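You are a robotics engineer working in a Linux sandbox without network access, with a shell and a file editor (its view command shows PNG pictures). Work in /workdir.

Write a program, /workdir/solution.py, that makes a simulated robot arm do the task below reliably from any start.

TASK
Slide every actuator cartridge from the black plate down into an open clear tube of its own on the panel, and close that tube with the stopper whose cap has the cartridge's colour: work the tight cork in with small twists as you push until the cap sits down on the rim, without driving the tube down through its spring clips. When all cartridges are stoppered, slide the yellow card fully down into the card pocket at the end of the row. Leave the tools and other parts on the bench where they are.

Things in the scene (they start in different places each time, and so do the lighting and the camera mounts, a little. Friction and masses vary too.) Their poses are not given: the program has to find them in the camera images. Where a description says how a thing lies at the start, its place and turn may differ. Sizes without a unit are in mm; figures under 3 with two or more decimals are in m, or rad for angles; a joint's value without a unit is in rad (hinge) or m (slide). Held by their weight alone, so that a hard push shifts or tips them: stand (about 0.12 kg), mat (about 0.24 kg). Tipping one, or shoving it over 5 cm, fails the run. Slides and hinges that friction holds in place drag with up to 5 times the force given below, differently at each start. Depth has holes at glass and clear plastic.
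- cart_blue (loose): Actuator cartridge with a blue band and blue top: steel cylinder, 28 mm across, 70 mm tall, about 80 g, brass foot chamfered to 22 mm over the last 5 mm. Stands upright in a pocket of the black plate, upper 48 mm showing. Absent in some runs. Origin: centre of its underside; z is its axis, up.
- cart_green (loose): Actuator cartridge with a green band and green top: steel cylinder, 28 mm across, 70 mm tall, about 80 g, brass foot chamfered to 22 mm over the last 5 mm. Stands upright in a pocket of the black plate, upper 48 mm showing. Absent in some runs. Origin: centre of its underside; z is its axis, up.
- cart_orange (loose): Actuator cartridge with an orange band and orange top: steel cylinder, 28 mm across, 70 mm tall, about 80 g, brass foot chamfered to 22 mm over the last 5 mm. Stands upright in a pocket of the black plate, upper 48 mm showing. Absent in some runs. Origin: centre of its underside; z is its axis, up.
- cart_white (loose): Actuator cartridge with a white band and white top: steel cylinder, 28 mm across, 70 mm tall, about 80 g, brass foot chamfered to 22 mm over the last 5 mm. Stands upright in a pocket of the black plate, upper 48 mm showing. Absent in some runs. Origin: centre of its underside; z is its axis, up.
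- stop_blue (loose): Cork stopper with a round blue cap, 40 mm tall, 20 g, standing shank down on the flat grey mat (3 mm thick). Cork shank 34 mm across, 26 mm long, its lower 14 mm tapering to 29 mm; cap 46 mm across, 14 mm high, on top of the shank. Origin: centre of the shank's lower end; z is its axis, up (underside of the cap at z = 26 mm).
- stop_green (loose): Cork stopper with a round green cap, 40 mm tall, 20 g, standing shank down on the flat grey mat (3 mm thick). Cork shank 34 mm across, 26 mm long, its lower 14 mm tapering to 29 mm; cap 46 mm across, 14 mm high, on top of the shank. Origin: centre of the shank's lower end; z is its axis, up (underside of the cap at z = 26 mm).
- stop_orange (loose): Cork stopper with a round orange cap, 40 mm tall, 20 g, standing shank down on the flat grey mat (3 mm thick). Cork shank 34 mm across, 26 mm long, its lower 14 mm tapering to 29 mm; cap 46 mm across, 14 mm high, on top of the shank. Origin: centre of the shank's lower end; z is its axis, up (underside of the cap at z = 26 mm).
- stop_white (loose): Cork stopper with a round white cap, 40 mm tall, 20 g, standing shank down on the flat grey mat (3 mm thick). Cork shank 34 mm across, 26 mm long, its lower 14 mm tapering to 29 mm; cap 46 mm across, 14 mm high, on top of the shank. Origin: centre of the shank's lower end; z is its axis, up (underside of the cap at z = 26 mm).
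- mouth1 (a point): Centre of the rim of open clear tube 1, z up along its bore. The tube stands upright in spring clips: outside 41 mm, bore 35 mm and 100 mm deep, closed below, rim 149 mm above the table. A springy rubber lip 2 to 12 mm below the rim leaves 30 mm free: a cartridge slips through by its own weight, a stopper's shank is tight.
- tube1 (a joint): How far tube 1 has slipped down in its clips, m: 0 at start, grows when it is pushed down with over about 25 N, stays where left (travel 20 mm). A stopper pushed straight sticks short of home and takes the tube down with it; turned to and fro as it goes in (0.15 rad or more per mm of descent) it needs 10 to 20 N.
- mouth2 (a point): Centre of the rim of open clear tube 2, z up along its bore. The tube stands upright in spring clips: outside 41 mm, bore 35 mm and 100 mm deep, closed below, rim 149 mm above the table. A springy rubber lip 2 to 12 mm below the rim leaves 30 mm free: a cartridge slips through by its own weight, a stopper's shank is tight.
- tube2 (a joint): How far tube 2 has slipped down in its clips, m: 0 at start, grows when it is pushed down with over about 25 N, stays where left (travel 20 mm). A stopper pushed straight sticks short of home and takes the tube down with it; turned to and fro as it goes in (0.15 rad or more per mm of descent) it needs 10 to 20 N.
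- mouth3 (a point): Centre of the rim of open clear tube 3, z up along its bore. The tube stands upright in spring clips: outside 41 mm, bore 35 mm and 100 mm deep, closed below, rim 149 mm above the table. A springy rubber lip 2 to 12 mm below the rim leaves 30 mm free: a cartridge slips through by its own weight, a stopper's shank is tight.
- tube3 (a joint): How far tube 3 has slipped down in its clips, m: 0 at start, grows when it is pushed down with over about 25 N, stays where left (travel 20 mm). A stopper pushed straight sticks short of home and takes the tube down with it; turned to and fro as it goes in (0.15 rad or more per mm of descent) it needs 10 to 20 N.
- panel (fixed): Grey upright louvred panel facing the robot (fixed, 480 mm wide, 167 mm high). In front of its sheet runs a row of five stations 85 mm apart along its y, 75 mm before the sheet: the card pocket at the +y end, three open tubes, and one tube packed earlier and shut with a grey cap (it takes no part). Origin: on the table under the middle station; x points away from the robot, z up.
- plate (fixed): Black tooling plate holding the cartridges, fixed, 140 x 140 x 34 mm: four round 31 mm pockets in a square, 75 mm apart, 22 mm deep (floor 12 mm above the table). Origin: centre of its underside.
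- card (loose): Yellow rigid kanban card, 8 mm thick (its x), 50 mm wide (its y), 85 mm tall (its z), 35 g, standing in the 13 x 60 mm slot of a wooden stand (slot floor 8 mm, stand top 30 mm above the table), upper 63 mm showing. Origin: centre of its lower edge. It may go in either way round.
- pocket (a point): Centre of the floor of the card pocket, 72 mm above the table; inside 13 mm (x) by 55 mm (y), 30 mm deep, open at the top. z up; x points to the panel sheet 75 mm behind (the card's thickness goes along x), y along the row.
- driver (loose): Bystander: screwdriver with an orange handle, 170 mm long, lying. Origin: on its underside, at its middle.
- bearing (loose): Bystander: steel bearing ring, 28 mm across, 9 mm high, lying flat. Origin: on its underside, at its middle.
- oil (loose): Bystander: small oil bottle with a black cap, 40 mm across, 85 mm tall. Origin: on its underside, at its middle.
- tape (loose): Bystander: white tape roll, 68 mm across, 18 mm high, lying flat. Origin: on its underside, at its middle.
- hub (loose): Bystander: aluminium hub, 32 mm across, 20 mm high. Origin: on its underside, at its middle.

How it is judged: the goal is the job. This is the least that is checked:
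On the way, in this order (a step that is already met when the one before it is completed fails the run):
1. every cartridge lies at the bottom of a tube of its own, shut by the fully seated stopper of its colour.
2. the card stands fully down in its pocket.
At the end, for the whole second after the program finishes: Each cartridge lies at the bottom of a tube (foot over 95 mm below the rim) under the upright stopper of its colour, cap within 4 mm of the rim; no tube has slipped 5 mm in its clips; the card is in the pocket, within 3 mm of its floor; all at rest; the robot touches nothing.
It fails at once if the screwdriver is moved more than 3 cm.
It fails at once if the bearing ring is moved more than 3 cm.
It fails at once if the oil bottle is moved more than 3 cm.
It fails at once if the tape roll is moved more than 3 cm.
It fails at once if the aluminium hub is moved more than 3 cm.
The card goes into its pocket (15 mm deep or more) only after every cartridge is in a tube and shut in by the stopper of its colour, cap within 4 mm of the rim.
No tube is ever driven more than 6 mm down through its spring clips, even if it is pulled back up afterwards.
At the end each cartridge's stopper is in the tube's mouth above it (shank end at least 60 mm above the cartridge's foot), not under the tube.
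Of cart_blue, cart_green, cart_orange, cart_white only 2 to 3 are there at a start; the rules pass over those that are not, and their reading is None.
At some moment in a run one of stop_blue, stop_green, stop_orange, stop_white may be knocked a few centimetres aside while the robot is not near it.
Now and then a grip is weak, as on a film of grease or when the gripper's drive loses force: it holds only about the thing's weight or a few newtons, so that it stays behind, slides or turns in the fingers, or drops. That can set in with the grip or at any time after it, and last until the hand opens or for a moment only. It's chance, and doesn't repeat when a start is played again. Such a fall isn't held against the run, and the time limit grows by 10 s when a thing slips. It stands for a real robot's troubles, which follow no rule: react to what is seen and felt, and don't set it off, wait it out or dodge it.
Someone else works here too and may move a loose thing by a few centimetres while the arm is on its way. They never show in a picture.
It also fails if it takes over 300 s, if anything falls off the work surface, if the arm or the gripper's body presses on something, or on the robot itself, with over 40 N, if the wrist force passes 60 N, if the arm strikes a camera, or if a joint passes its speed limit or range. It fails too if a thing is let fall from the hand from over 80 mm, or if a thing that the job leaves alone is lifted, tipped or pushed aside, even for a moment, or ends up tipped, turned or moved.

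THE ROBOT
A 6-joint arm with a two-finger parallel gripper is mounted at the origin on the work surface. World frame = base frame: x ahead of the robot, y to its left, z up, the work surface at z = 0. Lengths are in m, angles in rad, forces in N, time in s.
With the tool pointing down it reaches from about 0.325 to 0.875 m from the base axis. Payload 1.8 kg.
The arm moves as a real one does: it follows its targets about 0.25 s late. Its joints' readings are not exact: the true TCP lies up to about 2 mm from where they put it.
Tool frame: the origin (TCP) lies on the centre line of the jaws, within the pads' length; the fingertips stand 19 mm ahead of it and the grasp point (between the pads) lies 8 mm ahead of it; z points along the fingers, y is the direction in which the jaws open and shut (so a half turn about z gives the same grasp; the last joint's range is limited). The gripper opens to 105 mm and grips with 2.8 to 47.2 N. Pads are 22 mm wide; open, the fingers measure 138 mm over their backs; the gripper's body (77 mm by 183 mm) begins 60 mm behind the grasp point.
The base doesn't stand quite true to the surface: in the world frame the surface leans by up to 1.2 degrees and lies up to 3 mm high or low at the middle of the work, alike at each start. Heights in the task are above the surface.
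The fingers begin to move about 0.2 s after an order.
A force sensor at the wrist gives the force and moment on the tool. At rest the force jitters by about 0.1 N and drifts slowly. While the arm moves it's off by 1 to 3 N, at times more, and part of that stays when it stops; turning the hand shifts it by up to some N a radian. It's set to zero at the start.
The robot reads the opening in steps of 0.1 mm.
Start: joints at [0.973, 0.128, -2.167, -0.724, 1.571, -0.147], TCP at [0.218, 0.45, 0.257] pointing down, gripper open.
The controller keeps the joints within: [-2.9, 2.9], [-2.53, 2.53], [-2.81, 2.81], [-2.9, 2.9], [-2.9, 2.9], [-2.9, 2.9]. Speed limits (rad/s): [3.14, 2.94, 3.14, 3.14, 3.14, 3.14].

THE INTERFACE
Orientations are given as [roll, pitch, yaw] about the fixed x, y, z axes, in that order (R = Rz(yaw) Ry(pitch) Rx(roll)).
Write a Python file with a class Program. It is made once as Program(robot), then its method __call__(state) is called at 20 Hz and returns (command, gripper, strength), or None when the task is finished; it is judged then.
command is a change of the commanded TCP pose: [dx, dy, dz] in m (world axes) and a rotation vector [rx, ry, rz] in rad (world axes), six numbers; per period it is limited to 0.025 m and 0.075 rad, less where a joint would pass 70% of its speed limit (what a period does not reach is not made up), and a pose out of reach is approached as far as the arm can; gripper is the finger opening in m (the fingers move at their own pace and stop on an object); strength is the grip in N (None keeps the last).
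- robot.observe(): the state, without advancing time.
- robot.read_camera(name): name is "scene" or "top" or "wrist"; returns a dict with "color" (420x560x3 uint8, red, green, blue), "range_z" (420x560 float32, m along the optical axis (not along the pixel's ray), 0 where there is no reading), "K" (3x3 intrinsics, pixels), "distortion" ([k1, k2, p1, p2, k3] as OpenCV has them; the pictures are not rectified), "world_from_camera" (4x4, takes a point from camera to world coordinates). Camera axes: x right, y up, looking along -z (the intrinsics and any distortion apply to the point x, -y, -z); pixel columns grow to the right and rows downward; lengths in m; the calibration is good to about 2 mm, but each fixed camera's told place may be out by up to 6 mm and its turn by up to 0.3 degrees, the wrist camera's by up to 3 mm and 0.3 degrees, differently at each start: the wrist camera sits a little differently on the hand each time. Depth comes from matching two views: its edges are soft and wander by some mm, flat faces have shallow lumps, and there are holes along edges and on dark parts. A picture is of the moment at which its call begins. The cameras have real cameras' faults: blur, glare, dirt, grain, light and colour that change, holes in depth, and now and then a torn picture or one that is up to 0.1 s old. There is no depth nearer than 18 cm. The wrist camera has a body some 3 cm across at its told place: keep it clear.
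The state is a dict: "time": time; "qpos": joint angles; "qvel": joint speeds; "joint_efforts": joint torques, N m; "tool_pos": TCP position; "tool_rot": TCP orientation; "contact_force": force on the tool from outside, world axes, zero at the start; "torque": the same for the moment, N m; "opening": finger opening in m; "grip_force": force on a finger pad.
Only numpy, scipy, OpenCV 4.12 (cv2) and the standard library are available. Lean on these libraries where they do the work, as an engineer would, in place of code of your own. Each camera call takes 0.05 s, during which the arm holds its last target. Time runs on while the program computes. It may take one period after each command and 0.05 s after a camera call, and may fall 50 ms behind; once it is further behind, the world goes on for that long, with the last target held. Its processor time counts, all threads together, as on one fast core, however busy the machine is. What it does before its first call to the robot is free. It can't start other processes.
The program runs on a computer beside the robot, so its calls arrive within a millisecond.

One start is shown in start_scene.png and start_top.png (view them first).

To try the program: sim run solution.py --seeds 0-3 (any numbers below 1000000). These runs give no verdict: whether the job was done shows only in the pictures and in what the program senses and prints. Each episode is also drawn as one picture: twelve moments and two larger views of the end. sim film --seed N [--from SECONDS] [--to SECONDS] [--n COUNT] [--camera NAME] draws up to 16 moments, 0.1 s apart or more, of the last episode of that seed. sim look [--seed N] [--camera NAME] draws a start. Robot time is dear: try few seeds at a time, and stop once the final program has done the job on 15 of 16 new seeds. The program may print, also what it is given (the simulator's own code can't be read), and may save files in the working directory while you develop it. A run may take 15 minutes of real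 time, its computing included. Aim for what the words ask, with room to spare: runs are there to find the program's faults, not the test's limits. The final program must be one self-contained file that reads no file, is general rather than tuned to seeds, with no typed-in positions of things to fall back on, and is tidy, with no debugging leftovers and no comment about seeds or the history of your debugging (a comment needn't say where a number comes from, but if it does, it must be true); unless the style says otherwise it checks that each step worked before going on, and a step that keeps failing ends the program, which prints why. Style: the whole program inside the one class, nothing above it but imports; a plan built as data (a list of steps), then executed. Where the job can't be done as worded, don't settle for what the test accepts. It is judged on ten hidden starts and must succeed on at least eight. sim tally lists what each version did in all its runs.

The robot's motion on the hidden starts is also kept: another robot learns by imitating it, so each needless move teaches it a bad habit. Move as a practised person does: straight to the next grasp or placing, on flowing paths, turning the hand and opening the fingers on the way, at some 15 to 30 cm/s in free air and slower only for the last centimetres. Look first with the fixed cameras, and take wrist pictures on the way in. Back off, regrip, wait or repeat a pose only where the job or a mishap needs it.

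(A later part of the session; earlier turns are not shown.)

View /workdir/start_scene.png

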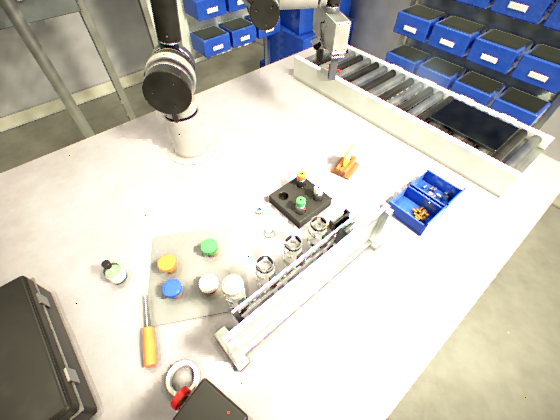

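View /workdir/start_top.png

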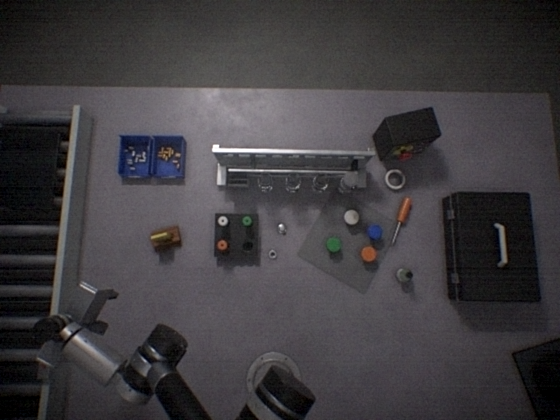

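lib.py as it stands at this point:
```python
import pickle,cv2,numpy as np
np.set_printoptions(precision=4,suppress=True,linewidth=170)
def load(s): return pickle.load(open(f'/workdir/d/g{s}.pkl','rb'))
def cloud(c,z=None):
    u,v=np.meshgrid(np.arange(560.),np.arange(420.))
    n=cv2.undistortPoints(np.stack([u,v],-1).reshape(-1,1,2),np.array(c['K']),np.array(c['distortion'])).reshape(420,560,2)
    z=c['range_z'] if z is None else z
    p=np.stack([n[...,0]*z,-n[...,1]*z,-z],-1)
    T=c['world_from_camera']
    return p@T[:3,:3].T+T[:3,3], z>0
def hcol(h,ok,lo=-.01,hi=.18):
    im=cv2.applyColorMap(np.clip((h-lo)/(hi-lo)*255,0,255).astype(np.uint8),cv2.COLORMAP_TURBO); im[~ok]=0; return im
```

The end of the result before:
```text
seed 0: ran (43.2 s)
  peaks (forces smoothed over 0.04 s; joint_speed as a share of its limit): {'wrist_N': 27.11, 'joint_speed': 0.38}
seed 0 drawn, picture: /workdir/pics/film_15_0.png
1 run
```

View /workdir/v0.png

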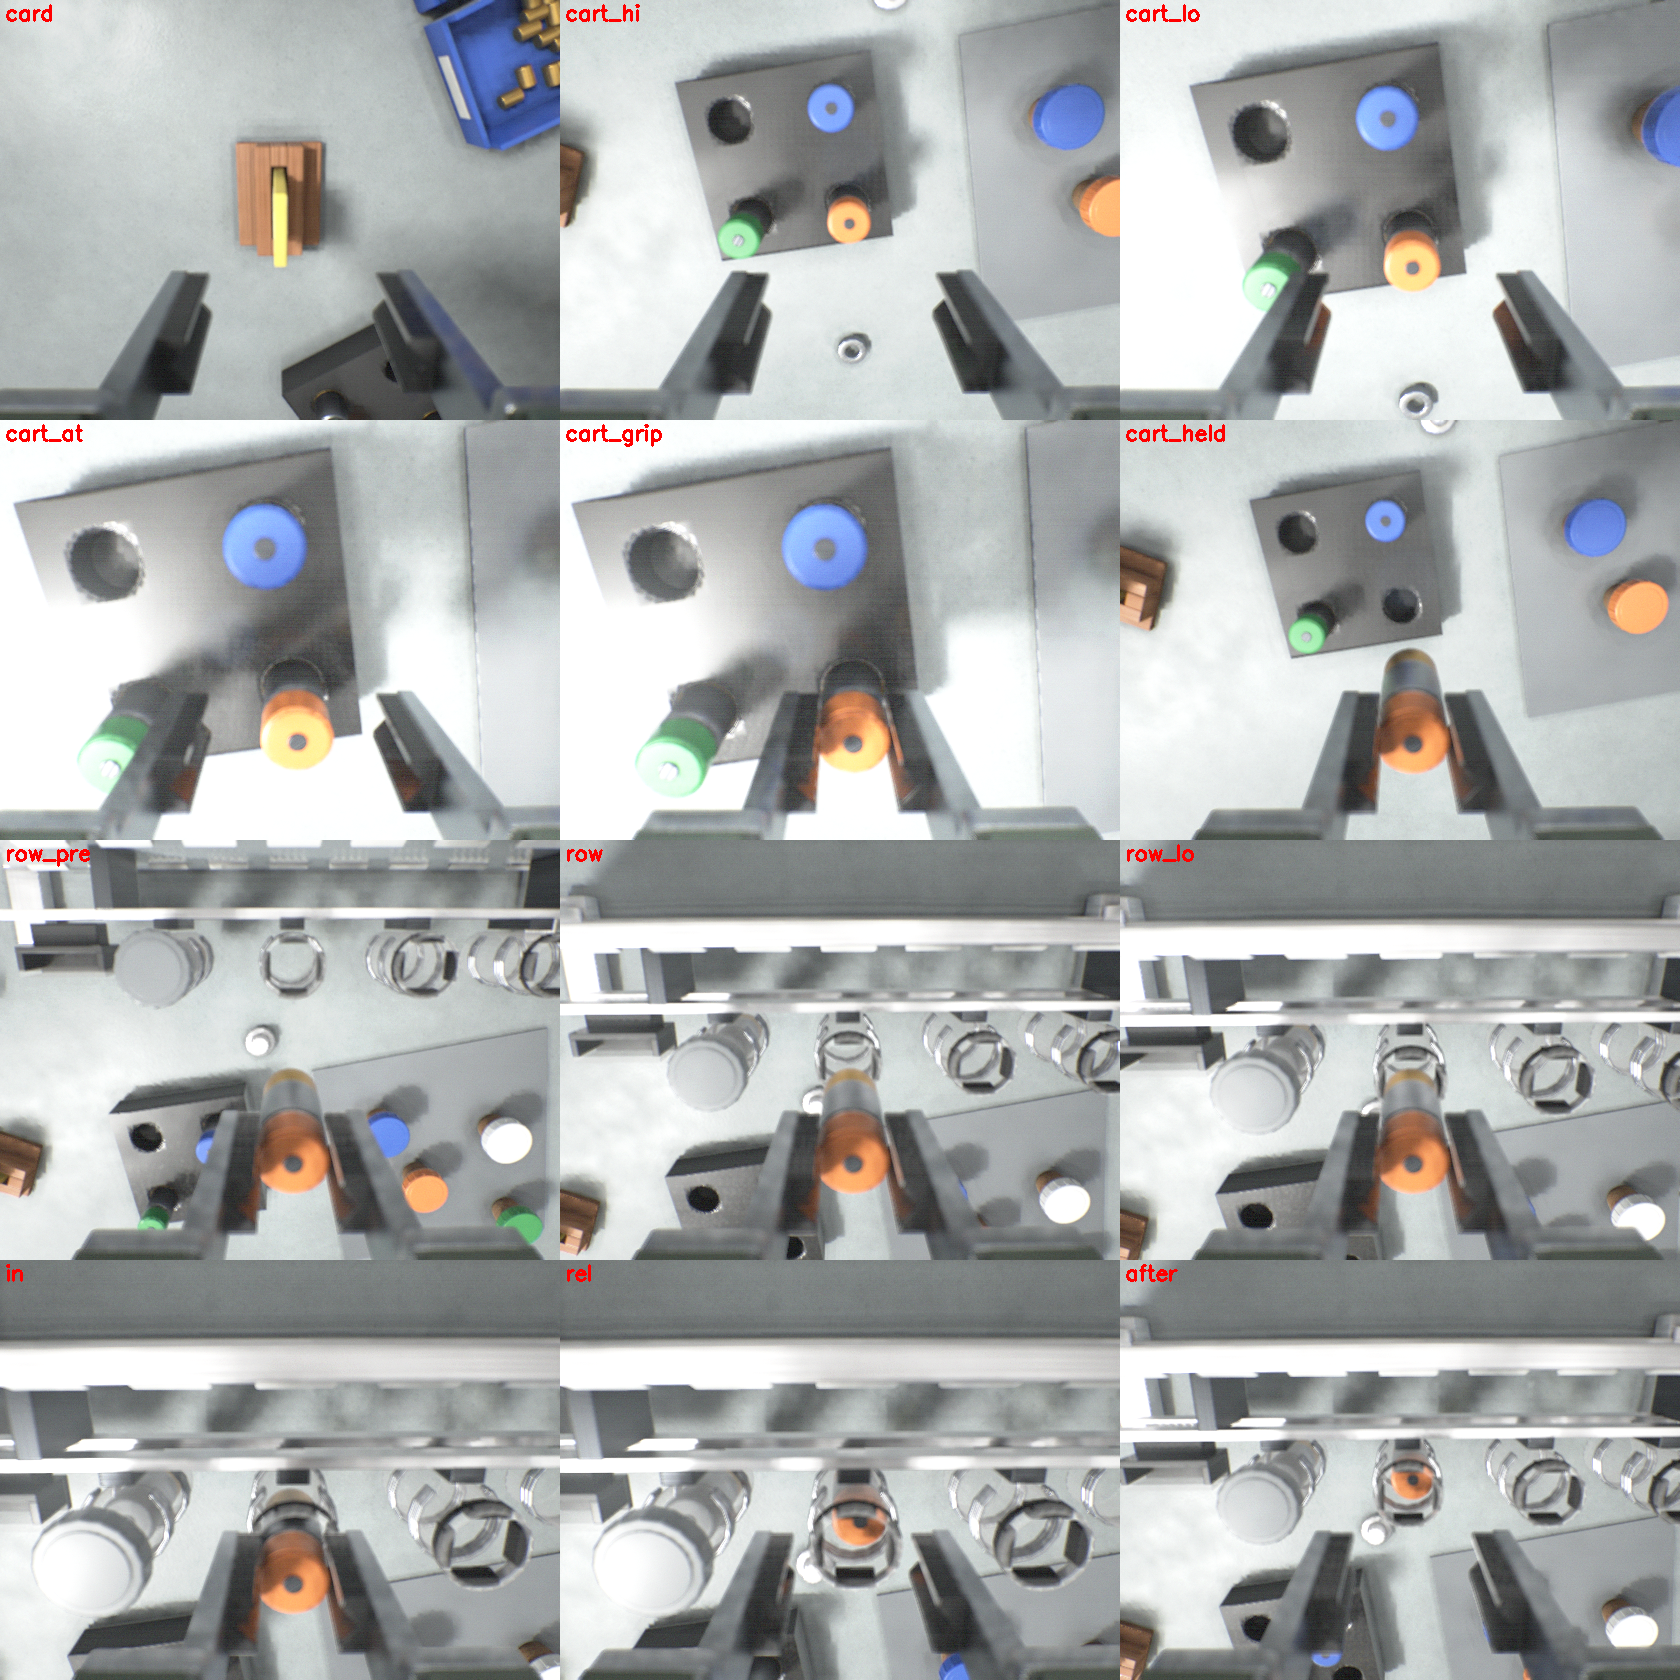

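View /workdir/v1.png

```bash
cd /workdir; python3 - <<'E'
from lib import *
log,pics,top=pickle.load(open('d/ex1.pkl','rb'))
np.set_printoptions(precision=1,suppress=True,linewidth=200)
cnt={}
for i,(tag,st,p,e,g) in enumerate(log):
    k={'':4,'close':2,'ins':4,'side':3,'twist':3,'end':3,'rel':20}.get(tag,12)
    if i%k==0 and (tag!='' or i<50): print(f"{st['time']:.2f}",tag,p*1000,(st['tool_pos']-p)*1000,f"yaw {e[2]:.2f} {st['tool_rot'][2]:.2f}",st['contact_force'],st['torque']*100,f"{st['opening']*1000:.1f} {st['grip_force']:.1f}")
E
```

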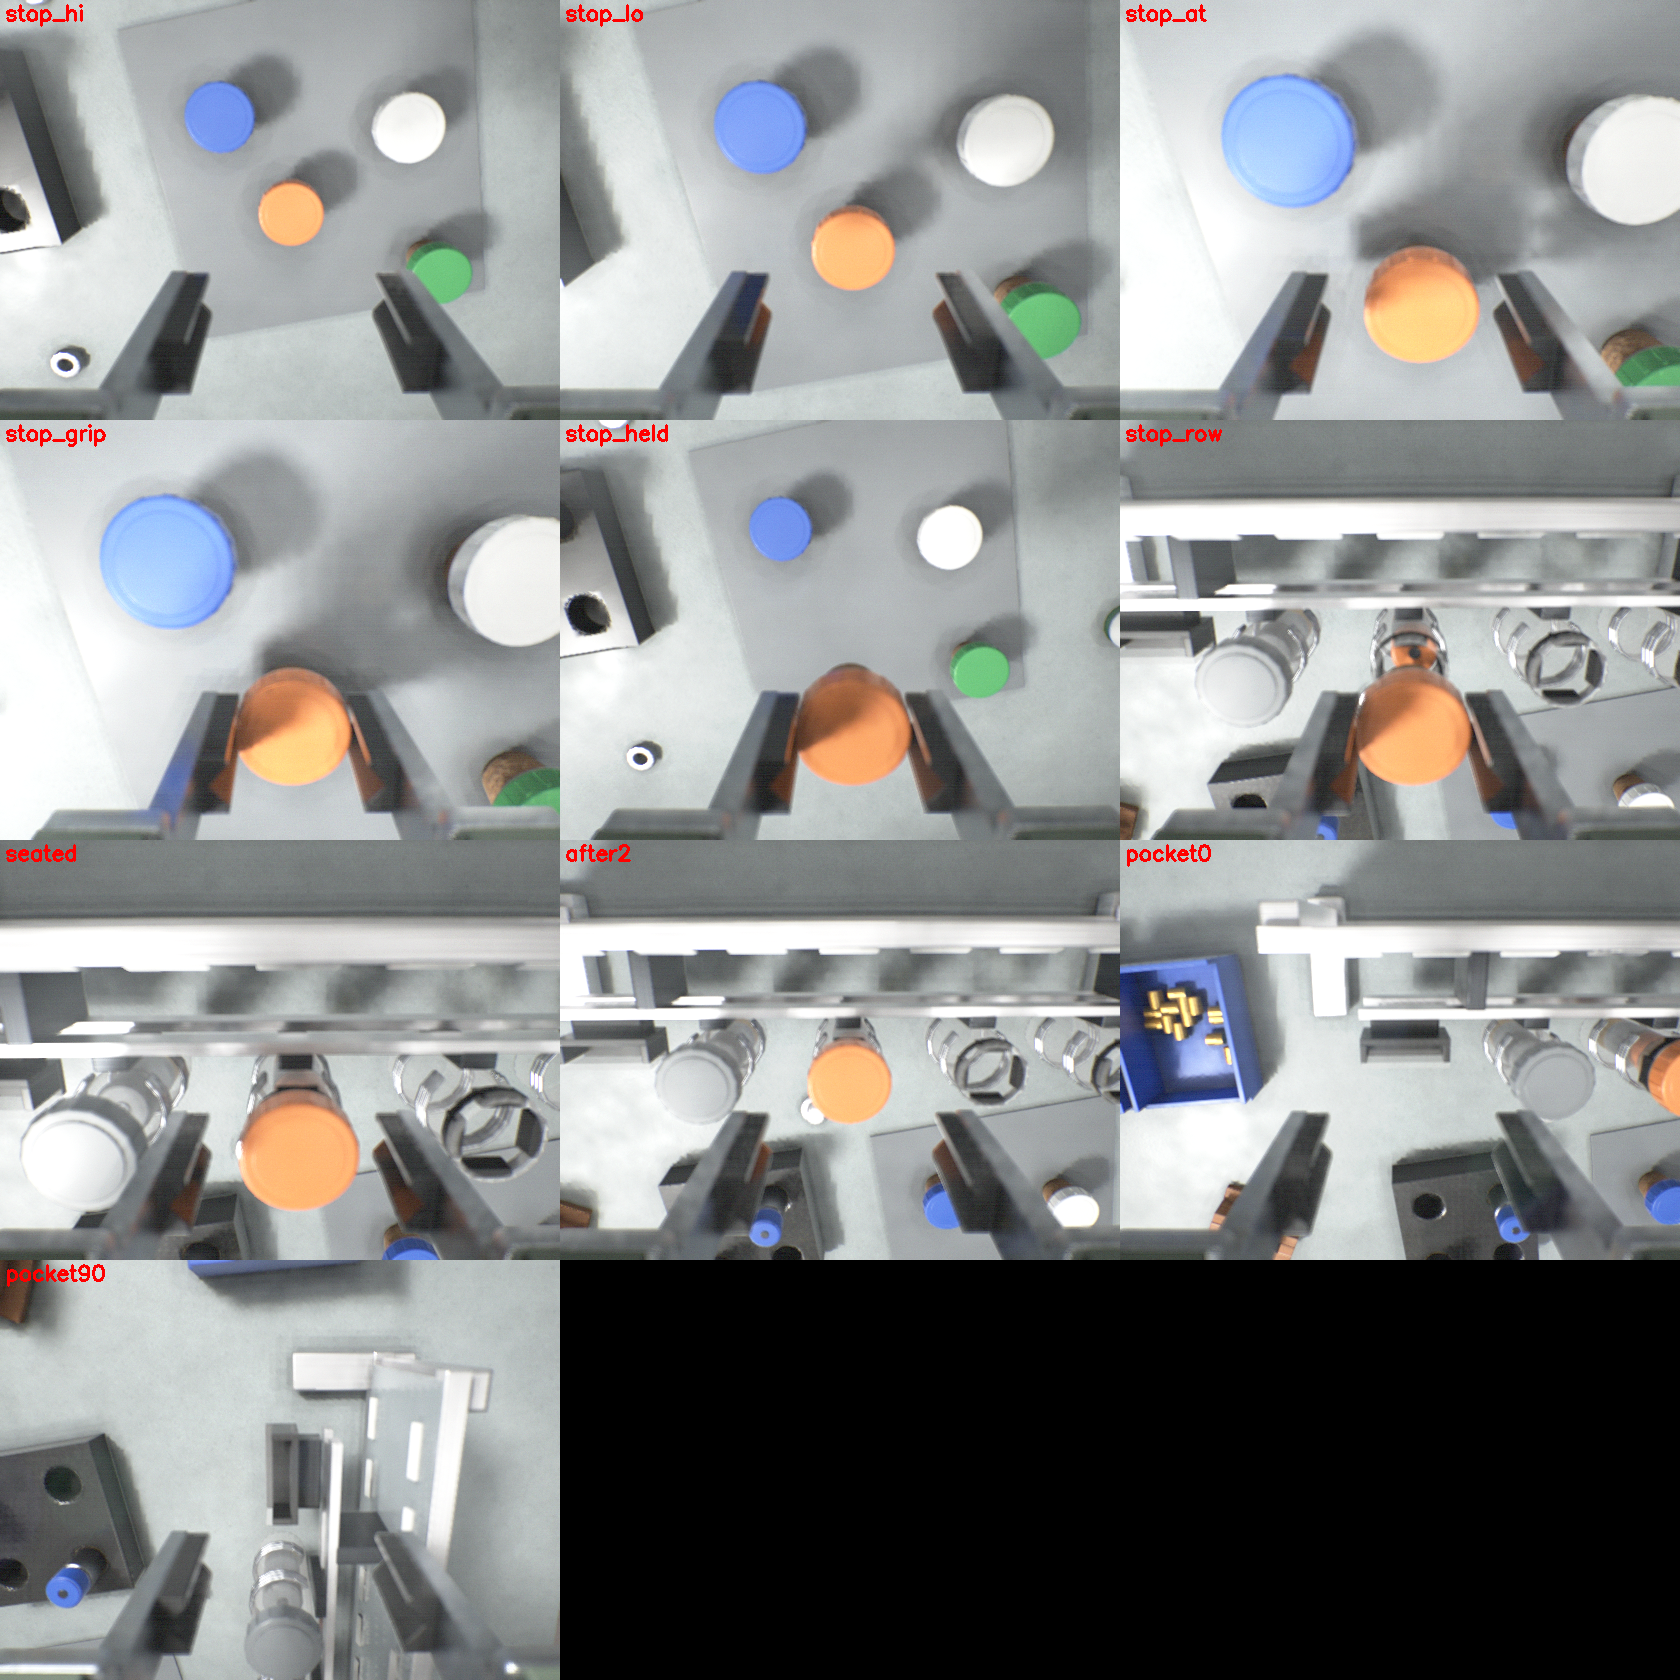

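```text
0.15  [218.4 449.3 256.4] [-0.8  0.3  0.2] yaw 1.12 1.12 [-0.   0.1 -0. ] [ 0.1  0.4 -0.5] 105.4 0.0
0.35  [236.9 442.7 252.2] [-18.8   7.7   5.4] yaw 1.12 1.12 [-0.1  0.5  0.3] [0.  0.3 0.2] 105.4 0.0
0.55  [274.2 429.3 243.9] [-46.4  18.1  14.7] yaw 1.12 1.12 [-0.7  0.6 -0.4] [2.6 3.3 0.1] 76.0 0.0
0.75  [323.2 411.7 232.9] [-66.1  23.3  15.4] yaw 1.11 1.12 [-2.  -0.7  0.5] [ 2.4  2.2 -0.7] 70.1 0.0
0.95  [376.6 392.5 220.9] [-76.1  27.5  17.8] yaw 1.11 1.12 [-0.9 -0.7 -0.8] [ 2.5  1.5 -0.2] 70.0 0.0
1.15  [427.4 374.3 209.5] [-76.   27.8  17.8] yaw 1.11 1.11 [ 0.5  0.2 -0.1] [ 1.3 -0.9  0.4] 70.0 0.0
1.35  [468.3 359.6 200.3] [-65.4  24.   15.2] yaw 1.10 1.11 [-0.5  1.1 -1.7] [ 1.2 -2.1  0.1] 70.0 0.0
1.55  [492.2 351.  194.9] [-44.2  15.9   9.9] yaw 1.10 1.10 [-0.   0.6 -0.1] [ 0.2 -2.4 -0.1] 70.0 0.0
1.75  [495.5 349.8 194.2] [-15.3   5.7   3.6] yaw 1.10 1.10 [ 0.5  0.5 -0.5] [ 0.1 -4.7  0. ] 70.0 0.0
1.95  [495.5 349.8 194.2] [-2.9  1.3  1.1] yaw 1.10 1.10 [ 0.7  0.1 -0.4] [ 0.6 -2.9  0.4] 70.0 0.0
2.20  [495.1 347.2 194.2] [0.3 3.5 1.6] yaw 1.09 1.10 [-0.3  0.1 -0.3] [ 1.5 -0.6 -0.4] 70.0 0.0
2.40  [491.9 327.7 194.6] [ 4.6 22.   1.3] yaw 1.00 1.10 [-0.2  0.3 -0.6] [ 2.2  0.6 -0.2] 70.0 0.0
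2.60  [486.3 293.7 195.2] [ 8.6 43.3 -2.9] yaw 0.85 1.04 [-0.  -0.2 -0.8] [ 4.9 -1.5 -0.3] 70.0 0.0
5.95 close [450.3  78.6  81.3] [1.1 0.5 3.1] yaw -0.08 -0.08 [ 4.1 -3.8  0.1] [-12.9 -14.3  -5. ] 70.0 0.0
6.05 close [450.3  78.6  81.3] [1.  0.5 2.6] yaw -0.08 -0.08 [ 3.8 -3.7  0.1] [-12.8 -14.1  -4.5] 70.0 0.0
6.15 close [450.3  78.6  81.3] [0.7 0.5 1.9] yaw -0.08 -0.08 [ 3.8 -3.6 -0. ] [-12.1 -14.5  -4.5] 65.9 0.0
6.25 close [450.3  78.6  81.3] [0.5 0.5 1.4] yaw -0.08 -0.08 [ 3.7 -3.8 -0. ] [-12.3 -14.7  -4.3] 49.3 0.0
6.35 close [450.3  78.6  81.3] [0.4 0.4 1.2] yaw -0.08 -0.08 [ 3.6 -3.5  0.6] [-23.6 -11.4  -4.5] 30.5 0.7
6.45 close [450.3  78.6  81.3] [0.4 0.4 1.1] yaw -0.08 -0.08 [ 4.  -3.4  1.3] [ -3.7 -16.1  -4.5] 27.4 30.0
6.55 close [450.3  78.6  81.3] [0.4 0.4 1.1] yaw -0.08 -0.08 [ 3.9 -3.4  1.7] [ -4.4 -15.2  -4.1] 27.4 30.0
6.65 close [450.3  78.6  81.3] [0.4 0.5 1.1] yaw -0.08 -0.08 [ 3.9 -3.5  2.4] [ -5.5 -15.1  -4.2] 27.4 30.0
6.75 close [450.3  78.6  81.3] [0.4 0.4 1.1] yaw -0.08 -0.08 [ 4.  -3.4  3.2] [ -5.4 -14.2  -4.4] 27.4 30.0
6.85 close [450.3  78.6  81.3] [0.4 0.4 1.1] yaw -0.08 -0.08 [ 4.1 -3.6  2.5] [ -6.4 -13.2  -4.4] 27.4 30.0
7.00 lift [450.4  78.7  87.7] [ 0.4  0.3 -5.3] yaw -0.08 -0.08 [ 3.8 -3.4  3.6] [ -7.6 -11.6  -4.7] 27.4 30.0
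7.60 lift [451.9  81.2 235.4] [ -4.1  -2.3 -80.7] yaw -0.08 -0.08 [ 3.8 -3.4 -2. ] [-12.6 -16.9  -4.4] 27.4 30.0
8.20 carry [453.4  80.9 249.4] [-2.4 -1.9 -4.8] yaw -0.08 -0.08 [ 3.5 -3.6 -1. ] [-12.8 -15.4  -3.9] 27.4 30.0
8.85 carry [581.9  29.  263.1] [-73.7  35.8  -2.8] yaw -0.08 -0.07 [ 2.3 -3.1 -2.1] [-10.6 -11.6  -4.5] 27.4 30.0
9.45 carry [632.8   8.5 268.6] [-6.1  8.7  1.6] yaw -0.08 -0.07 [ 4.2 -3.7 -0.6] [-12.4 -19.   -3.9] 27.4 30.0
10.10 carry [692.4   3.4 248. ] [-28.8   3.   15. ] yaw -0.08 -0.08 [ 4.7 -3.8 -0.7] [-13.3 -16.7  -4. ] 27.4 30.0
10.75 carry [692.2   3.  223. ] [ 0.3  0.7 24.3] yaw -0.08 -0.08 [ 3.  -4.2 -0.9] [-12.2  -7.2  -5. ] 27.4 30.0
11.40 ins [692.1   2.9 219.4] [0.5 0.7 5. ] yaw -0.08 -0.08 [ 3.6 -3.9 -0.9] [-12.8 -14.2  -4.1] 27.4 30.0
11.60 ins [692.1   2.8 215.8] [0.5 0.8 6.5] yaw -0.08 -0.08 [ 3.6 -3.7 -0.8] [-12.2 -14.8  -4.2] 27.4 30.0
11.80 ins [692.1   2.8 212.2] [0.3 0.9 5.9] yaw -0.08 -0.08 [ 3.9 -3.7 -0.8] [-12.9 -15.6  -4.8] 27.4 30.0
12.00 ins [692.    2.7 208.6] [0.4 0.9 6.1] yaw -0.08 -0.08 [ 4.  -3.5 -1.1] [ -8.8 -15.   -4.2] 27.4 30.0
12.20 ins [692.    2.7 205. ] [ 0.4 -0.1  6.1] yaw -0.08 -0.08 [ 3.9 -4.  -0.6] [-12.1 -14.9  -4.2] 27.4 30.0
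12.40 ins [691.9   2.6 201.4] [ 0.4 -0.1  6.1] yaw -0.08 -0.08 [ 3.4 -3.5 -1. ] [-12.4 -14.4  -4.1] 27.4 30.0
12.60 ins [691.9   2.5 197.8] [0.4 0.  6.1] yaw -0.08 -0.08 [ 4.1 -3.4 -0.7] [-12.8 -15.2  -4.2] 27.4 30.0
12.80 ins [691.9   2.5 194.2] [0.4 0.1 6.1] yaw -0.08 -0.08 [ 3.8 -3.5 -0.8] [-12.5 -15.5  -4.8] 27.4 30.0
13.00 ins [691.8   2.4 190.6] [0.4 0.2 6.1] yaw -0.08 -0.08 [ 4.  -4.1 -0.8] [-12.5 -15.4  -4.1] 27.4 30.0
13.20 ins [691.8   2.3 187. ] [0.4 0.2 6.1] yaw -0.08 -0.08 [ 3.8 -3.7 -0.6] [-12.4 -15.1  -4.8] 27.4 30.0
13.40 ins [691.8   2.3 183.4] [0.4 0.3 6.1] yaw -0.08 -0.08 [ 3.8 -3.7 -0.9] [-12.7 -14.1  -4.3] 27.4 30.0
13.60 ins [691.7   2.2 179.8] [0.4 0.4 6.1] yaw -0.08 -0.08 [ 3.7 -3.7 -1.1] [-13.1 -14.6  -4.9] 27.4 30.0
13.80 ins [691.7   2.2 176.2] [0.4 0.4 6.1] yaw -0.08 -0.08 [ 3.6 -4.3 -0.4] [-16.6 -14.8  -4.6] 27.4 30.0
14.00 ins [691.6   2.1 172.6] [0.5 0.4 6.2] yaw -0.08 -0.08 [ 3.6 -4.3  0.1] [-28.9 -12.7  -3.3] 27.4 30.0
14.20 ins [691.6   2.  169. ] [0.5 0.4 6.3] yaw -0.08 -0.08 [ 3.7 -5.2  0.4] [-45.  -11.9  -4.3] 27.4 30.0
14.40 ins [691.6   2.  169. ] [0.5 0.4 2.8] yaw -0.08 -0.08 [ 3.9 -6.7  0.8] [-63.4 -12.2  -3.3] 27.4 30.0
14.60 ins [691.6   2.  169. ] [0.4 0.4 1.3] yaw -0.08 -0.08 [ 3.6 -6.6  1.3] [-71.9 -10.   -3.7] 27.4 30.0
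14.75 side [692.2   2.  169. ] [-0.2  0.4  1.3] yaw -0.08 -0.08 [ 3.4 -6.8  1.5] [-70.8  -7.3  -3.3] 27.4 30.0
14.90 side [693.1   1.9 169. ] [-1.1  0.5  1. ] yaw -0.08 -0.08 [ 3.6 -7.   1.4] [-73.  -13.3  -3.5] 27.4 30.0
15.05 side [694.    1.9 169. ] [-2.1  0.6  0.1] yaw -0.08 -0.08 [ 3.9 -7.3  1.7] [-78.4 -18.3  -3.6] 27.4 30.0
15.20 side [694.9   1.8 169. ] [-3.2  0.7 -1. ] yaw -0.08 -0.08 [ 4.1 -7.7  1.7] [-85.3 -19.4  -2.6] 27.4 30.0
15.35 side [695.8   1.7 169. ] [-3.2  0.7 -1.3] yaw -0.08 -0.08 [ 1.4 -7.5 -1.7] [-83.5  35.3   0.1] 27.4 30.0
15.50 side [693.7   1.9 169. ] [ 0.3  0.4 -0.9] yaw -0.08 -0.08 [-1.8 -6.8 -0.5] [-72.7  98.8  -2.2] 27.4 30.0
15.65 side [691.6   2.  169. ] [ 2.6  0.2 -0.9] yaw -0.08 -0.08 [-3.4 -6.7  0.2] [-70.8 128.6  -3.5] 27.4 30.0
15.80 side [691.6   2.  169. ] [ 2.6  0.2 -0.9] yaw -0.08 -0.08 [-3.5 -6.6  0.2] [-70.6 128.5  -3. ] 27.4 30.0
15.95 side [690.7   2.1 169. ] [ 3.5  0.1 -1. ] yaw -0.08 -0.08 [-3.4 -6.6  0.3] [-70.9 128.1  -2.5] 27.4 30.0
16.10 side [689.8   2.2 169.1] [ 4.   0.1 -1.2] yaw -0.08 -0.08 [ 0.1 -6.9  4. ] [-74.   64.4  -3.6] 27.4 30.0
16.25 side [688.9   2.3 169.1] [ 3.8  0.1 -2.2] yaw -0.08 -0.08 [ 6.2 -8.1  0. ] [-93.3 -59.1  -3.9] 27.4 30.0
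16.40 side [688.6   2.3 169.1] [ 1.8  0.3 -1.7] yaw -0.08 -0.08 [ 9.7 -8.7 -6.7] [-108.  -150.1   -0.3] 27.4 30.0
16.55 side [690.8   2.1 169. ] [-1.   0.5 -1.1] yaw -0.08 -0.08 [13.1 -8.5 -7.4] [-111.1 -211.7    0.8] 27.4 30.0
16.70 side [691.6   2.  169. ] [-1.8  0.6 -1. ] yaw -0.08 -0.08 [12.7 -8.5 -7.3] [-109.6 -200.7    0.9] 27.4 30.0
16.85 side [691.6   2.  169. ] [-1.8  0.5 -1. ] yaw -0.08 -0.08 [12.7 -8.4 -7.2] [-108.1 -201.     0.6] 27.4 30.0
17.00 side [691.6   2.  169. ] [-1.8  0.6 -1. ] yaw -0.08 -0.08 [12.7 -8.5 -7.2] [-108.8 -201.2    1.1] 27.4 30.0
17.15 side [691.6   2.  169. ] [-1.9  0.6 -1. ] yaw -0.08 -0.08 [12.6 -8.6 -7.3] [-109.  -200.6    1.1] 27.4 30.0
17.30 side [691.6   2.  169. ] [-1.9  0.6 -1. ] yaw -0.08 -0.08 [12.6 -8.6 -7.3] [-109.  -201.5    1.3] 27.4 30.0
17.45 side [691.6   2.  169. ] [-1.8  0.6 -1. ] yaw -0.08 -0.08 [12.7 -8.4 -7.2] [-108.7 -200.5    1.3] 27.4 30.0
17.60 side [691.6   2.  169. ] [-1.8  0.6 -1. ] yaw -0.08 -0.08 [12.7 -8.6 -7.3] [-108.5 -200.5    0.9] 27.4 30.0
18.70 rel [692.2   3.  224.3] [ -0.8  -0.1 -54.2] yaw -0.08 -0.08 [ 4.1 -3.9 -0.8] [-13.6 -15.4  -4.3] 50.0 0.0
19.75 rel [625.2 -30.2 223.7] [51.3 28.1 12.1] yaw -0.08 -0.08 [ 3.6 -3.7  0.3] [-10.2 -18.   -4.3] 69.6 0.0
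20.75 rel [ 433.4 -125.5  182.9] [31.4 15.2  8.8] yaw -0.08 -0.08 [ 2.5 -3.9 -1.1] [-14.4 -12.   -4.1] 70.0 0.0
21.80 rel [ 432.7 -126.7  112.9] [ 1.2  0.3 13.2] yaw -0.08 -0.08 [ 3.9 -3.3 -0.9] [-12.3 -14.2  -4.3] 70.0 0.0
22.90 close [ 432.  -127.8   49.9] [0.5 0.4 3.1] yaw -0.08 -0.08 [ 3.9 -3.4  0.2] [-12.1 -15.2  -4.4] 70.0 0.0
23.00 close [ 432.  -127.8   49.9] [0.4 0.4 2.6] yaw -0.08 -0.08 [ 3.6 -3.6  0.2] [-11.9 -15.1  -4.5] 70.0 0.0
23.10 close [ 432.  -127.8   49.9] [0.1 0.6 1.8] yaw -0.08 -0.08 [ 3.7 -3.5  0.2] [-12.  -15.3  -4.3] 65.9 0.0
23.20 close [ 432.  -127.8   49.9] [-0.1  0.7  1.2] yaw -0.08 -0.08 [ 3.5 -3.9  0.4] [-17.1 -14.2  -3.3] 49.3 0.1
23.30 close [ 432.  -127.8   49.9] [-0.1  0.7  1.1] yaw -0.08 -0.08 [ 3.1 -2.9  3. ] [ 0.4  1.  -5.1] 44.6 45.0
23.40 close [ 432.  -127.8   49.9] [-0.1  0.7  1.1] yaw -0.08 -0.08 [ 2.9 -2.8  4.2] [ 4.4  5.4 -5.1] 44.6 45.0
23.50 close [ 432.  -127.8   49.9] [-0.   0.6  1.2] yaw -0.08 -0.08 [ 2.8 -2.6  5.4] [ 7.3  9.9 -4.9] 44.6 45.0
23.60 close [ 432.  -127.8   49.9] [-0.   0.6  1.1] yaw -0.08 -0.08 [ 2.6 -2.4  6. ] [ 9.6 12.2 -5. ] 44.6 45.0
23.70 close [ 432.  -127.8   49.9] [-0.   0.7  1.1] yaw -0.08 -0.08 [ 2.6 -2.5  6.1] [10.4 11.9 -5.1] 44.6 45.0
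23.80 close [ 432.  -127.8   49.9] [-0.1  0.6  1.1] yaw -0.08 -0.08 [ 2.6 -2.5  6. ] [ 9.6 12.1 -4.9] 44.6 45.0
24.35 lift [ 433.1 -126.1  150.8] [ -1.6  -0.8 -77.3] yaw -0.08 -0.08 [ 3.6 -3.9  0.4] [-12.5 -17.6  -4.1] 44.6 45.0
24.95 lift [ 433.8 -124.8  222.9] [ -0.6  -2.9 -12.2] yaw -0.08 -0.08 [ 3.9 -3.5  0.3] [-12.6 -13.9  -4.1] 44.6 45.0
25.60 lift [ 481.9 -101.1  220.1] [-39.6 -20.2   7.1] yaw -0.08 -0.08 [ 3.8 -4.7 -0.3] [-14.1 -10.7  -4.4] 44.6 45.0
26.20 lift [632.8 -26.5 211.4] [-72.9 -37.3   7.6] yaw -0.08 -0.08 [ 3.2 -4.5 -1.5] [-12.5 -13.7  -4. ] 44.6 45.0
26.80 lift [692.    2.7 208. ] [-10.5  -4.5   1.6] yaw -0.08 -0.08 [ 3.5 -3.6  0. ] [-10.3 -18.3  -4. ] 44.6 45.0
27.45 lift [691.9   2.4 193. ] [ 0.2  0.5 12.7] yaw -0.08 -0.08 [ 3.6 -3.6 -0.2] [-11.6 -11.6  -4.5] 44.6 45.0
27.90 twist [691.9   2.4 192.5] [0.8 0.6 2.2] yaw 0.04 -0.08 [ 3.8 -3.9 -0.1] [-12.4 -14.6  -4.4] 44.6 45.0
28.05 twist [691.8   2.4 191.8] [0.6 0.6 2.7] yaw 0.22 -0.05 [ 3.9 -3.5  0.5] [-11.1 -14.4  -4.9] 44.6 45.0
28.20 twist [691.8   2.4 191. ] [0.7 0.6 3.5] yaw 0.04 0.07 [ 3.2 -2.9 -0.3] [-10.2 -13.9  -2.5] 44.6 45.0
28.35 twist [691.8   2.4 190.3] [0.6 0.6 3. ] yaw -0.14 0.11 [ 3.5 -2.6 -0.2] [ -8.8 -14.1  -2.2] 44.6 45.0
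28.50 twist [691.8   2.4 189.5] [0.5 0.7 2.6] yaw -0.32 0.00 [ 3.  -3.8 -0.1] [-11.2 -14.3  -4.3] 44.6 45.0
28.65 twist [691.8   2.4 188.8] [0.5 0.7 2.7] yaw -0.26 -0.16 [ 4.3 -4.   0.1] [-13.7 -15.9  -5. ] 44.6 45.0
28.80 twist [691.8   2.4 188. ] [0.5 0.7 2.7] yaw -0.08 -0.26 [ 3.9 -4.7  0.1] [-15.5 -15.3  -6.1] 44.6 45.0
28.95 twist [691.8   2.4 187.3] [0.5 0.7 2.6] yaw 0.10 -0.20 [ 4.  -3.6  0.2] [-14.6 -15.   -5.2] 44.6 45.0
29.10 twist [691.8   2.3 186.5] [0.5 0.7 2.7] yaw 0.16 -0.06 [ 5.  -3.   0.9] [-10.9 -21.9  -4.9] 44.6 45.0
29.25 twist [691.8   2.3 185.8] [0.8 0.7 3.1] yaw -0.02 0.09 [ 4.  -3.   1.1] [ -7.1 -28.4  -3.8] 44.6 45.0
29.40 twist [691.8   2.3 185. ] [0.9 0.7 3.4] yaw -0.20 0.08 [ 2.9 -3.   3.3] [-4.5 -9.5 -2.8] 44.6 45.0
29.55 twist [691.8   2.3 184.3] [0.8 0.5 3.3] yaw -0.38 -0.05 [ 4.9 -6.6  0. ] [-87.7 -36.5  -3.8] 44.6 45.0
29.70 twist [691.8   2.3 183.5] [0.8 0.4 3.2] yaw -0.20 -0.21 [  1.7 -11.5   3.3] [-168.7   46.5   -0.3] 44.6 45.0
29.85 twist [691.7   2.3 182.8] [0.8 0.2 3.5] yaw -0.02 -0.26 [  0.8 -11.5   5. ] [-173.7   58.2   -1.5] 44.6 45.0
30.00 twist [691.7   2.3 182. ] [1.2 0.2 4. ] yaw 0.16 -0.16 [  2.3 -11.3   4. ] [-173.3   21.2  -10.7] 44.6 45.0
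30.15 twist [691.7   2.2 181.3] [1.1 0.3 3.8] yaw 0.10 -0.00 [  1.7 -10.5   4.7] [-164.3   12.8  -10.9] 44.6 45.0
30.30 twist [691.7   2.2 180.5] [1.1 0.3 3.9] yaw -0.08 0.10 [ 2.  -9.   5.3] [-140.2   25.    -6.9] 44.6 45.0
30.45 twist [691.7   2.2 179.8] [1.2 0.3 4.2] yaw -0.26 0.04 [ 0.3 -9.4  5.5] [-138.9   58.9    1.5] 44.6 45.0
30.60 twist [691.7   2.2 179. ] [0.9 0.1 3.8] yaw -0.32 -0.10 [  0.3 -13.6   5.6] [-213.    68.2    9. ] 44.6 45.0
30.75 twist [691.7   2.2 178.3] [ 0.8 -0.1  3.7] yaw -0.14 -0.25 [ -1.6 -14.1   6.6] [-231.7   91.6    7.4] 44.6 45.0
30.90 twist [691.7   2.2 177.5] [ 1.1 -0.2  4.2] yaw 0.04 -0.24 [ -1.6 -14.7   8.5] [-228.4  103.6   -6.1] 44.6 45.0
31.05 twist [691.7   2.2 176.8] [ 1.1 -0.3  4.3] yaw 0.22 -0.11 [ -0.7 -14.    7.2] [-237.9   81.3  -19. ] 44.6 45.0
31.20 twist [691.7   2.2 176. ] [ 1.2 -0.1  4.4] yaw 0.04 0.05 [ -0.6 -10.2   7.9] [-172.1   75.3  -20.5] 44.6 45.0
31.35 twist [691.7   2.1 175.3] [ 1.5 -0.1  4.8] yaw -0.14 0.10 [-2.  -9.  10.5] [-141.5  107.2  -12.2] 44.6 45.0
31.50 twist [691.7   2.1 174.5] [ 1.5 -0.1  5.1] yaw -0.32 0.00 [-3.1 -9.7 11. ] [-156.9  119.9   14.9] 44.6 45.0
31.65 twist [691.7   2.1 173.8] [ 1.4 -0.1  4.9] yaw -0.26 -0.16 [ -3.1 -12.5  11.7] [-203.1  140.7   23.2] 44.6 45.0
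31.80 twist [691.6   2.1 173. ] [ 1.5 -0.1  5. ] yaw -0.08 -0.26 [ -3.7 -13.6  12.5] [-208.7  150.5    6. ] 44.6 45.0
31.95 twist [691.6   2.1 172.3] [ 1.8 -0.3  5.6] yaw 0.10 -0.20 [ -5.7 -14.8  13.8] [-242.4  167.7  -29.8] 44.6 45.0
32.10 twist [691.6   2.1 171.5] [ 1.8 -0.1  5.6] yaw 0.16 -0.06 [ -3.6 -11.8  12.7] [-194.3  136.3  -40.4] 44.6 45.0
32.25 twist [691.6   2.1 170.8] [1.7 0.  5.5] yaw -0.02 0.09 [-4.4 -8.3 13.5] [-133.   159.2  -29.9] 44.6 45.0
32.40 twist [691.6   2.1 170.2] [2.  0.  5.9] yaw -0.20 0.08 [-6.  -8.1 16.8] [-131.3  188.1   17.9] 44.6 45.0
32.55 twist [691.6   2.1 169.8] [2.  0.  5.7] yaw -0.38 -0.05 [-6.  -9.1 16.3] [-133.4  189.3   32.4] 44.6 45.0
32.70 twist [691.6   2.  169.3] [ 1.7 -0.1  5.3] yaw -0.20 -0.21 [ -6.  -13.6  16.7] [-224.6  202.8   29.3] 44.6 45.0
32.85 twist [691.6   2.  168.9] [ 2.  -0.3  5.6] yaw -0.02 -0.26 [ -7.3 -15.9  17.2] [-259.6  213.8   -5.1] 44.6 45.0
33.00 twist [691.6   2.  168.7] [ 2.1 -0.3  5.7] yaw 0.16 -0.16 [ -9.6 -14.3  19.3] [-233.5  250.8  -45.7] 44.6 45.0
33.15 twist [691.6   2.  168.5] [ 2.3 -0.1  5.7] yaw 0.10 -0.00 [-6.  -7.6 18.3] [-115.3  211.7  -27.1] 44.6 45.0
33.30 twist [691.6   2.  168.4] [ 2.4 -0.3  5.8] yaw -0.08 0.10 [-7.4 -9.2 19. ] [-157.3  214.2  -45.4] 44.6 45.0
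33.45 twist [691.6   2.  168.4] [ 2.5 -0.1  5.7] yaw -0.26 0.04 [-10.2  -7.4  21.2] [-124.1  266.9   25.8] 44.6 45.0
33.60 twist [691.6   2.  168.4] [ 2.5 -0.2  5.6] yaw -0.32 -0.10 [ -8.3 -11.5  18.9] [-179.4  251.9   36.4] 44.6 45.0
33.75 twist [691.6   2.  168.4] [ 2.3 -0.3  5.6] yaw -0.14 -0.24 [ -8.2 -14.7  19.1] [-224.8  246.4   26.4] 44.6 45.0
33.90 twist [691.6   2.  168.3] [ 2.3 -0.3  5.6] yaw 0.04 -0.24 [ -8.2 -14.2  19.5] [-211.   244.5  -40.8] 44.6 45.0
34.05 twist [691.6   2.  168.2] [ 2.3 -0.1  5.7] yaw 0.22 -0.11 [-7.9 -9.6 18.2] [-135.2  231.   -37. ] 44.6 45.0
34.20 twist [691.6   2.  167.9] [ 2.3 -0.1  5.9] yaw 0.04 0.05 [ -7.2 -10.2  17.4] [-149.2  212.8  -46.2] 44.6 45.0
34.35 twist [691.6   2.  167.6] [2.3 0.  6.2] yaw -0.14 0.10 [-6.2 -6.3 16.8] [-83.2 191.6  -9.9] 44.6 45.0
34.50 twist [691.6   2.  167.4] [ 2.2 -0.1  5.9] yaw -0.32 0.00 [ -3.6 -12.3   9.2] [-212.4  150.5  -27.3] 44.6 45.0
34.65 twist [691.6   2.  166.7] [1.4 0.  4.2] yaw -0.26 -0.15 [ -4.6 -12.9   7.9] [-206.6  160.9   27.3] 44.6 45.0
34.80 twist [691.6   2.  165.9] [ 1.3 -0.   4.3] yaw -0.08 -0.26 [ -5.4 -14.8  10.5] [-227.1  177.    44.3] 44.6 45.0
34.95 twist [691.6   2.  165.2] [ 1.6 -0.1  5. ] yaw 0.10 -0.20 [ -4.  -15.5  10.5] [-233.6  146.6  -59.4] 44.6 45.0
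35.10 twist [691.6   2.  164.4] [ 1.5 -0.1  4.9] yaw 0.16 -0.06 [ -3.1 -14.3  11.7] [-224.6  139.5  -50.5] 44.6 45.0
35.25 twist [691.5   1.9 163.7] [1.4 0.2 4.8] yaw -0.02 0.09 [-0.2 -7.3  8.9] [-91.6  67.1 -45.4] 44.6 45.0
35.40 twist [691.5   1.9 162.9] [1.7 0.2 5.2] yaw -0.20 0.08 [-4.4 -6.3 13.5] [-81.7 150.6  35.8] 44.6 45.0
35.55 twist [691.5   1.9 162.2] [1.5 0.  5.1] yaw -0.38 -0.05 [ -4.9 -12.6  13.2] [-181.8  176.4   46.7] 44.6 45.0
35.70 twist [691.5   1.9 161.5] [ 1.2 -0.   4.7] yaw -0.20 -0.21 [ -5.  -15.4  11.7] [-250.8  168.5   35.3] 44.6 45.0
35.85 end [691.5   1.9 161. ] [ 1.3 -0.2  4.4] yaw -0.08 -0.26 [ -4.7 -17.7  11.6] [-293.8  159.1  -36.9] 44.6 45.0
36.00 end [691.5   1.9 161. ] [ 1.4 -0.2  4.2] yaw -0.08 -0.17 [ -8.8 -12.3  18.1] [-182.8  237.5  -53.7] 44.6 45.0
36.15 end [691.5   1.9 161. ] [ 1.4 -0.3  4.2] yaw -0.08 -0.11 [-10.6 -15.3  14.7] [-249.3  259.9  -49.3] 44.6 45.0
36.30 end [691.5   1.9 161. ] [ 1.5 -0.1  4.3] yaw -0.08 -0.09 [ -6.  -10.7  12.9] [-128.5  180.2    2.4] 44.6 45.0
36.45 end [691.5   1.9 161. ] [ 1.5 -0.1  4.2] yaw -0.08 -0.08 [-5.7 -9.9 12.7] [-133.   168.8    2.9] 44.6 45.0
36.60 end [691.5   1.9 161. ] [0.4 1.1 1.1] yaw -0.08 -0.08 [ 4.  -3.3 -0.2] [-11.9 -13.8  -4.3] 64.6 0.0
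36.75 end [691.5   1.9 161. ] [0.2 1.2 0.2] yaw -0.08 -0.08 [ 3.7 -3.7  0.2] [-12.9 -15.3  -4.1] 69.7 0.0
36.90 end [691.5   1.9 161. ] [0.2 1.2 0.2] yaw -0.08 -0.08 [ 3.8 -3.7  0.3] [-11.9 -14.5  -4.4] 70.0 0.0
37.10 end [691.8   2.3 185.4] [ -0.1   0.7 -24.1] yaw -0.08 -0.08 [ 3.9 -3.7  0.2] [-12.3 -14.9  -4.6] 70.0 0.0
37.25 end [692.2   3.  226. ] [ -2.3   0.2 -64.9] yaw -0.08 -0.08 [ 4.1 -4.1 -0.4] [-12.9 -18.8  -3.9] 70.0 0.0
37.40 end [692.3   3.2 238. ] [ -4.2   0.2 -55.6] yaw -0.08 -0.08 [ 4.3 -4.1 -0.6] [-11.9 -15.8  -4.2] 70.0 0.0
37.55 end [692.3   3.2 238. ] [ -1.4  -0.1 -21.5] yaw -0.08 -0.08 [ 3.8 -4.8 -0.1] [-13.7 -15.1  -4.2] 70.0 0.0
37.70 end [692.3   3.2 238. ] [-1.1 -0.1 -7.9] yaw -0.08 -0.08 [ 4.1 -3.9  0.4] [-12.9 -14.7  -3.6] 70.0 0.0
37.90 end [692.8   9.  237.9] [-1.  -5.9 -3.1] yaw -0.08 -0.08 [ 3.6 -3.9  0.6] [-12.8 -15.1  -4.3] 70.0 0.0
38.05 end [694.9  35.2 237.5] [ -2.5 -31.7  -0.4] yaw -0.08 -0.08 [ 3.6 -4.1 -0.2] [-15.  -14.1  -4. ] 70.0 0.0
38.20 end [697.9  73.9 236.8] [ -4.3 -59.2   2.3] yaw -0.08 -0.08 [ 3.8 -4.6  0.9] [-18.3 -14.9  -4.6] 70.0 0.0
38.35 end [701.2 115.7 236. ] [ -4.7 -73.8   7.9] yaw -0.08 -0.08 [ 3.7 -4.3  1.1] [-15.9 -14.3  -4.8] 70.0 0.0
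38.50 end [704.  151.3 235.4] [ -4.4 -72.3   8.4] yaw -0.08 -0.08 [ 3.3 -4.3  0.6] [-13.1 -13.8  -3.6] 70.0 0.0
38.65 end [705.6 171.1 235. ] [ -3.1 -53.2   7.5] yaw -0.08 -0.08 [ 3.6 -3.6 -0.4] [-10.6 -15.2  -4.1] 70.0 0.0
38.80 end [705.7 172.7 235. ] [ -1.  -22.4   6.2] yaw -0.08 -0.08 [ 4.9 -2.9  0.6] [ -7.5 -14.6  -4.9] 70.0 0.0
38.95 end [705.7 172.7 235. ] [-0.3 -5.6  2.6] yaw -0.08 -0.08 [ 4.3 -2.8  0. ] [ -7.9 -15.1  -4.4] 70.0 0.0
39.10 end [705.7 172.7 235. ] [ 0.2 -1.5  1.5] yaw -0.08 -0.08 [ 3.7 -3.3  0.2] [-11.  -14.6  -4.7] 70.0 0.0
39.30 end [705.7 172.7 234.7] [ 0.5 -0.4  1.8] yaw -0.06 -0.08 [ 3.8 -3.6  0.1] [-12.7 -14.4  -4.7] 70.0 0.0
39.45 end [705.7 172.6 234. ] [0.4 0.  2.1] yaw -0.00 -0.08 [ 3.4 -3.8  0.4] [-12.2 -14.6  -4. ] 70.0 0.0
39.60 end [705.7 172.6 232.9] [0.3 0.3 2.7] yaw 0.08 -0.05 [ 3.8 -3.3  0.3] [-12.  -15.   -4.5] 70.0 0.0
39.75 end [705.7 172.6 231.5] [0.3 0.4 3.4] yaw 0.20 0.01 [ 3.7 -3.8  0.1] [-11.4 -14.6  -4.2] 70.0 0.0
39.90 end [705.7 172.6 229.8] [0.2 0.4 4.2] yaw 0.33 0.10 [ 4.2 -2.9  0.5] [ -9.2 -14.3  -4.3] 70.0 0.0
40.05 end [705.6 172.5 228. ] [0.2 0.5 4.8] yaw 0.47 0.21 [ 3.  -1.5  0. ] [ -7.5 -13.8  -3.4] 70.0 0.0
40.20 end [705.6 172.5 226. ] [0.7 0.7 5.9] yaw 0.63 0.34 [ 3.3 -2.   0.6] [ -6.2 -12.1  -3.2] 70.0 0.0
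40.35 end [705.6 172.5 224. ] [1.5 0.8 7.1] yaw 0.78 0.49 [ 3.  -1.3  0.2] [ -3.  -10.8  -2.4] 70.0 0.0
40.50 end [705.6 172.4 222. ] [2.3 1.1 8.3] yaw 0.94 0.64 [ 3.  -1.3  0.2] [-2.  -6.5 -1.9] 70.0 0.0
40.65 end [705.6 172.4 220.2] [2.3 1.1 8.1] yaw 1.08 0.79 [ 1.8 -1.3  0.3] [ 0.8 -5.  -0.4] 70.0 0.0
40.80 end [705.5 172.4 218.5] [2.3 1.2 7.8] yaw 1.22 0.94 [ 0.6 -0.4  0.2] [ 1.1 -3.2 -0.5] 70.0 0.0
40.95 end [705.5 172.4 217.1] [2.2 1.3 7.4] yaw 1.33 1.09 [ 0.3 -0.4 -0.1] [ 1.6 -0.8 -0.2] 70.0 0.0
41.10 end [705.5 172.3 216. ] [2.2 1.4 6.8] yaw 1.42 1.22 [-0.7  0.1  0.7] [1.9 1.5 0.3] 70.0 0.0
41.25 end [705.5 172.3 215.3] [2.2 1.4 6.2] yaw 1.47 1.32 [-0.9 -0.1 -0.2] [2.1 2.7 0.1] 70.0 0.0
41.40 end [705.5 172.3 215. ] [2.2 1.4 5.3] yaw 1.49 1.41 [-1.3  0.1 -0.2] [2.4 4.9 0.8] 70.0 0.0
41.55 end [705.5 172.3 215. ] [2.2 1.4 4.6] yaw 1.49 1.46 [-1.7  0.2  0.5] [2.1 5.8 0.4] 70.0 0.0
41.70 end [705.5 172.3 215. ] [1.2 1.3 2.7] yaw 1.49 1.48 [-1.6  0.   0. ] [3.2 5.9 0.8] 70.0 0.0
41.85 end [705.5 172.3 215. ] [0.6 1.2 1.6] yaw 1.49 1.49 [-2.1  0.1  0. ] [1.8 6.2 0.4] 70.0 0.0
```

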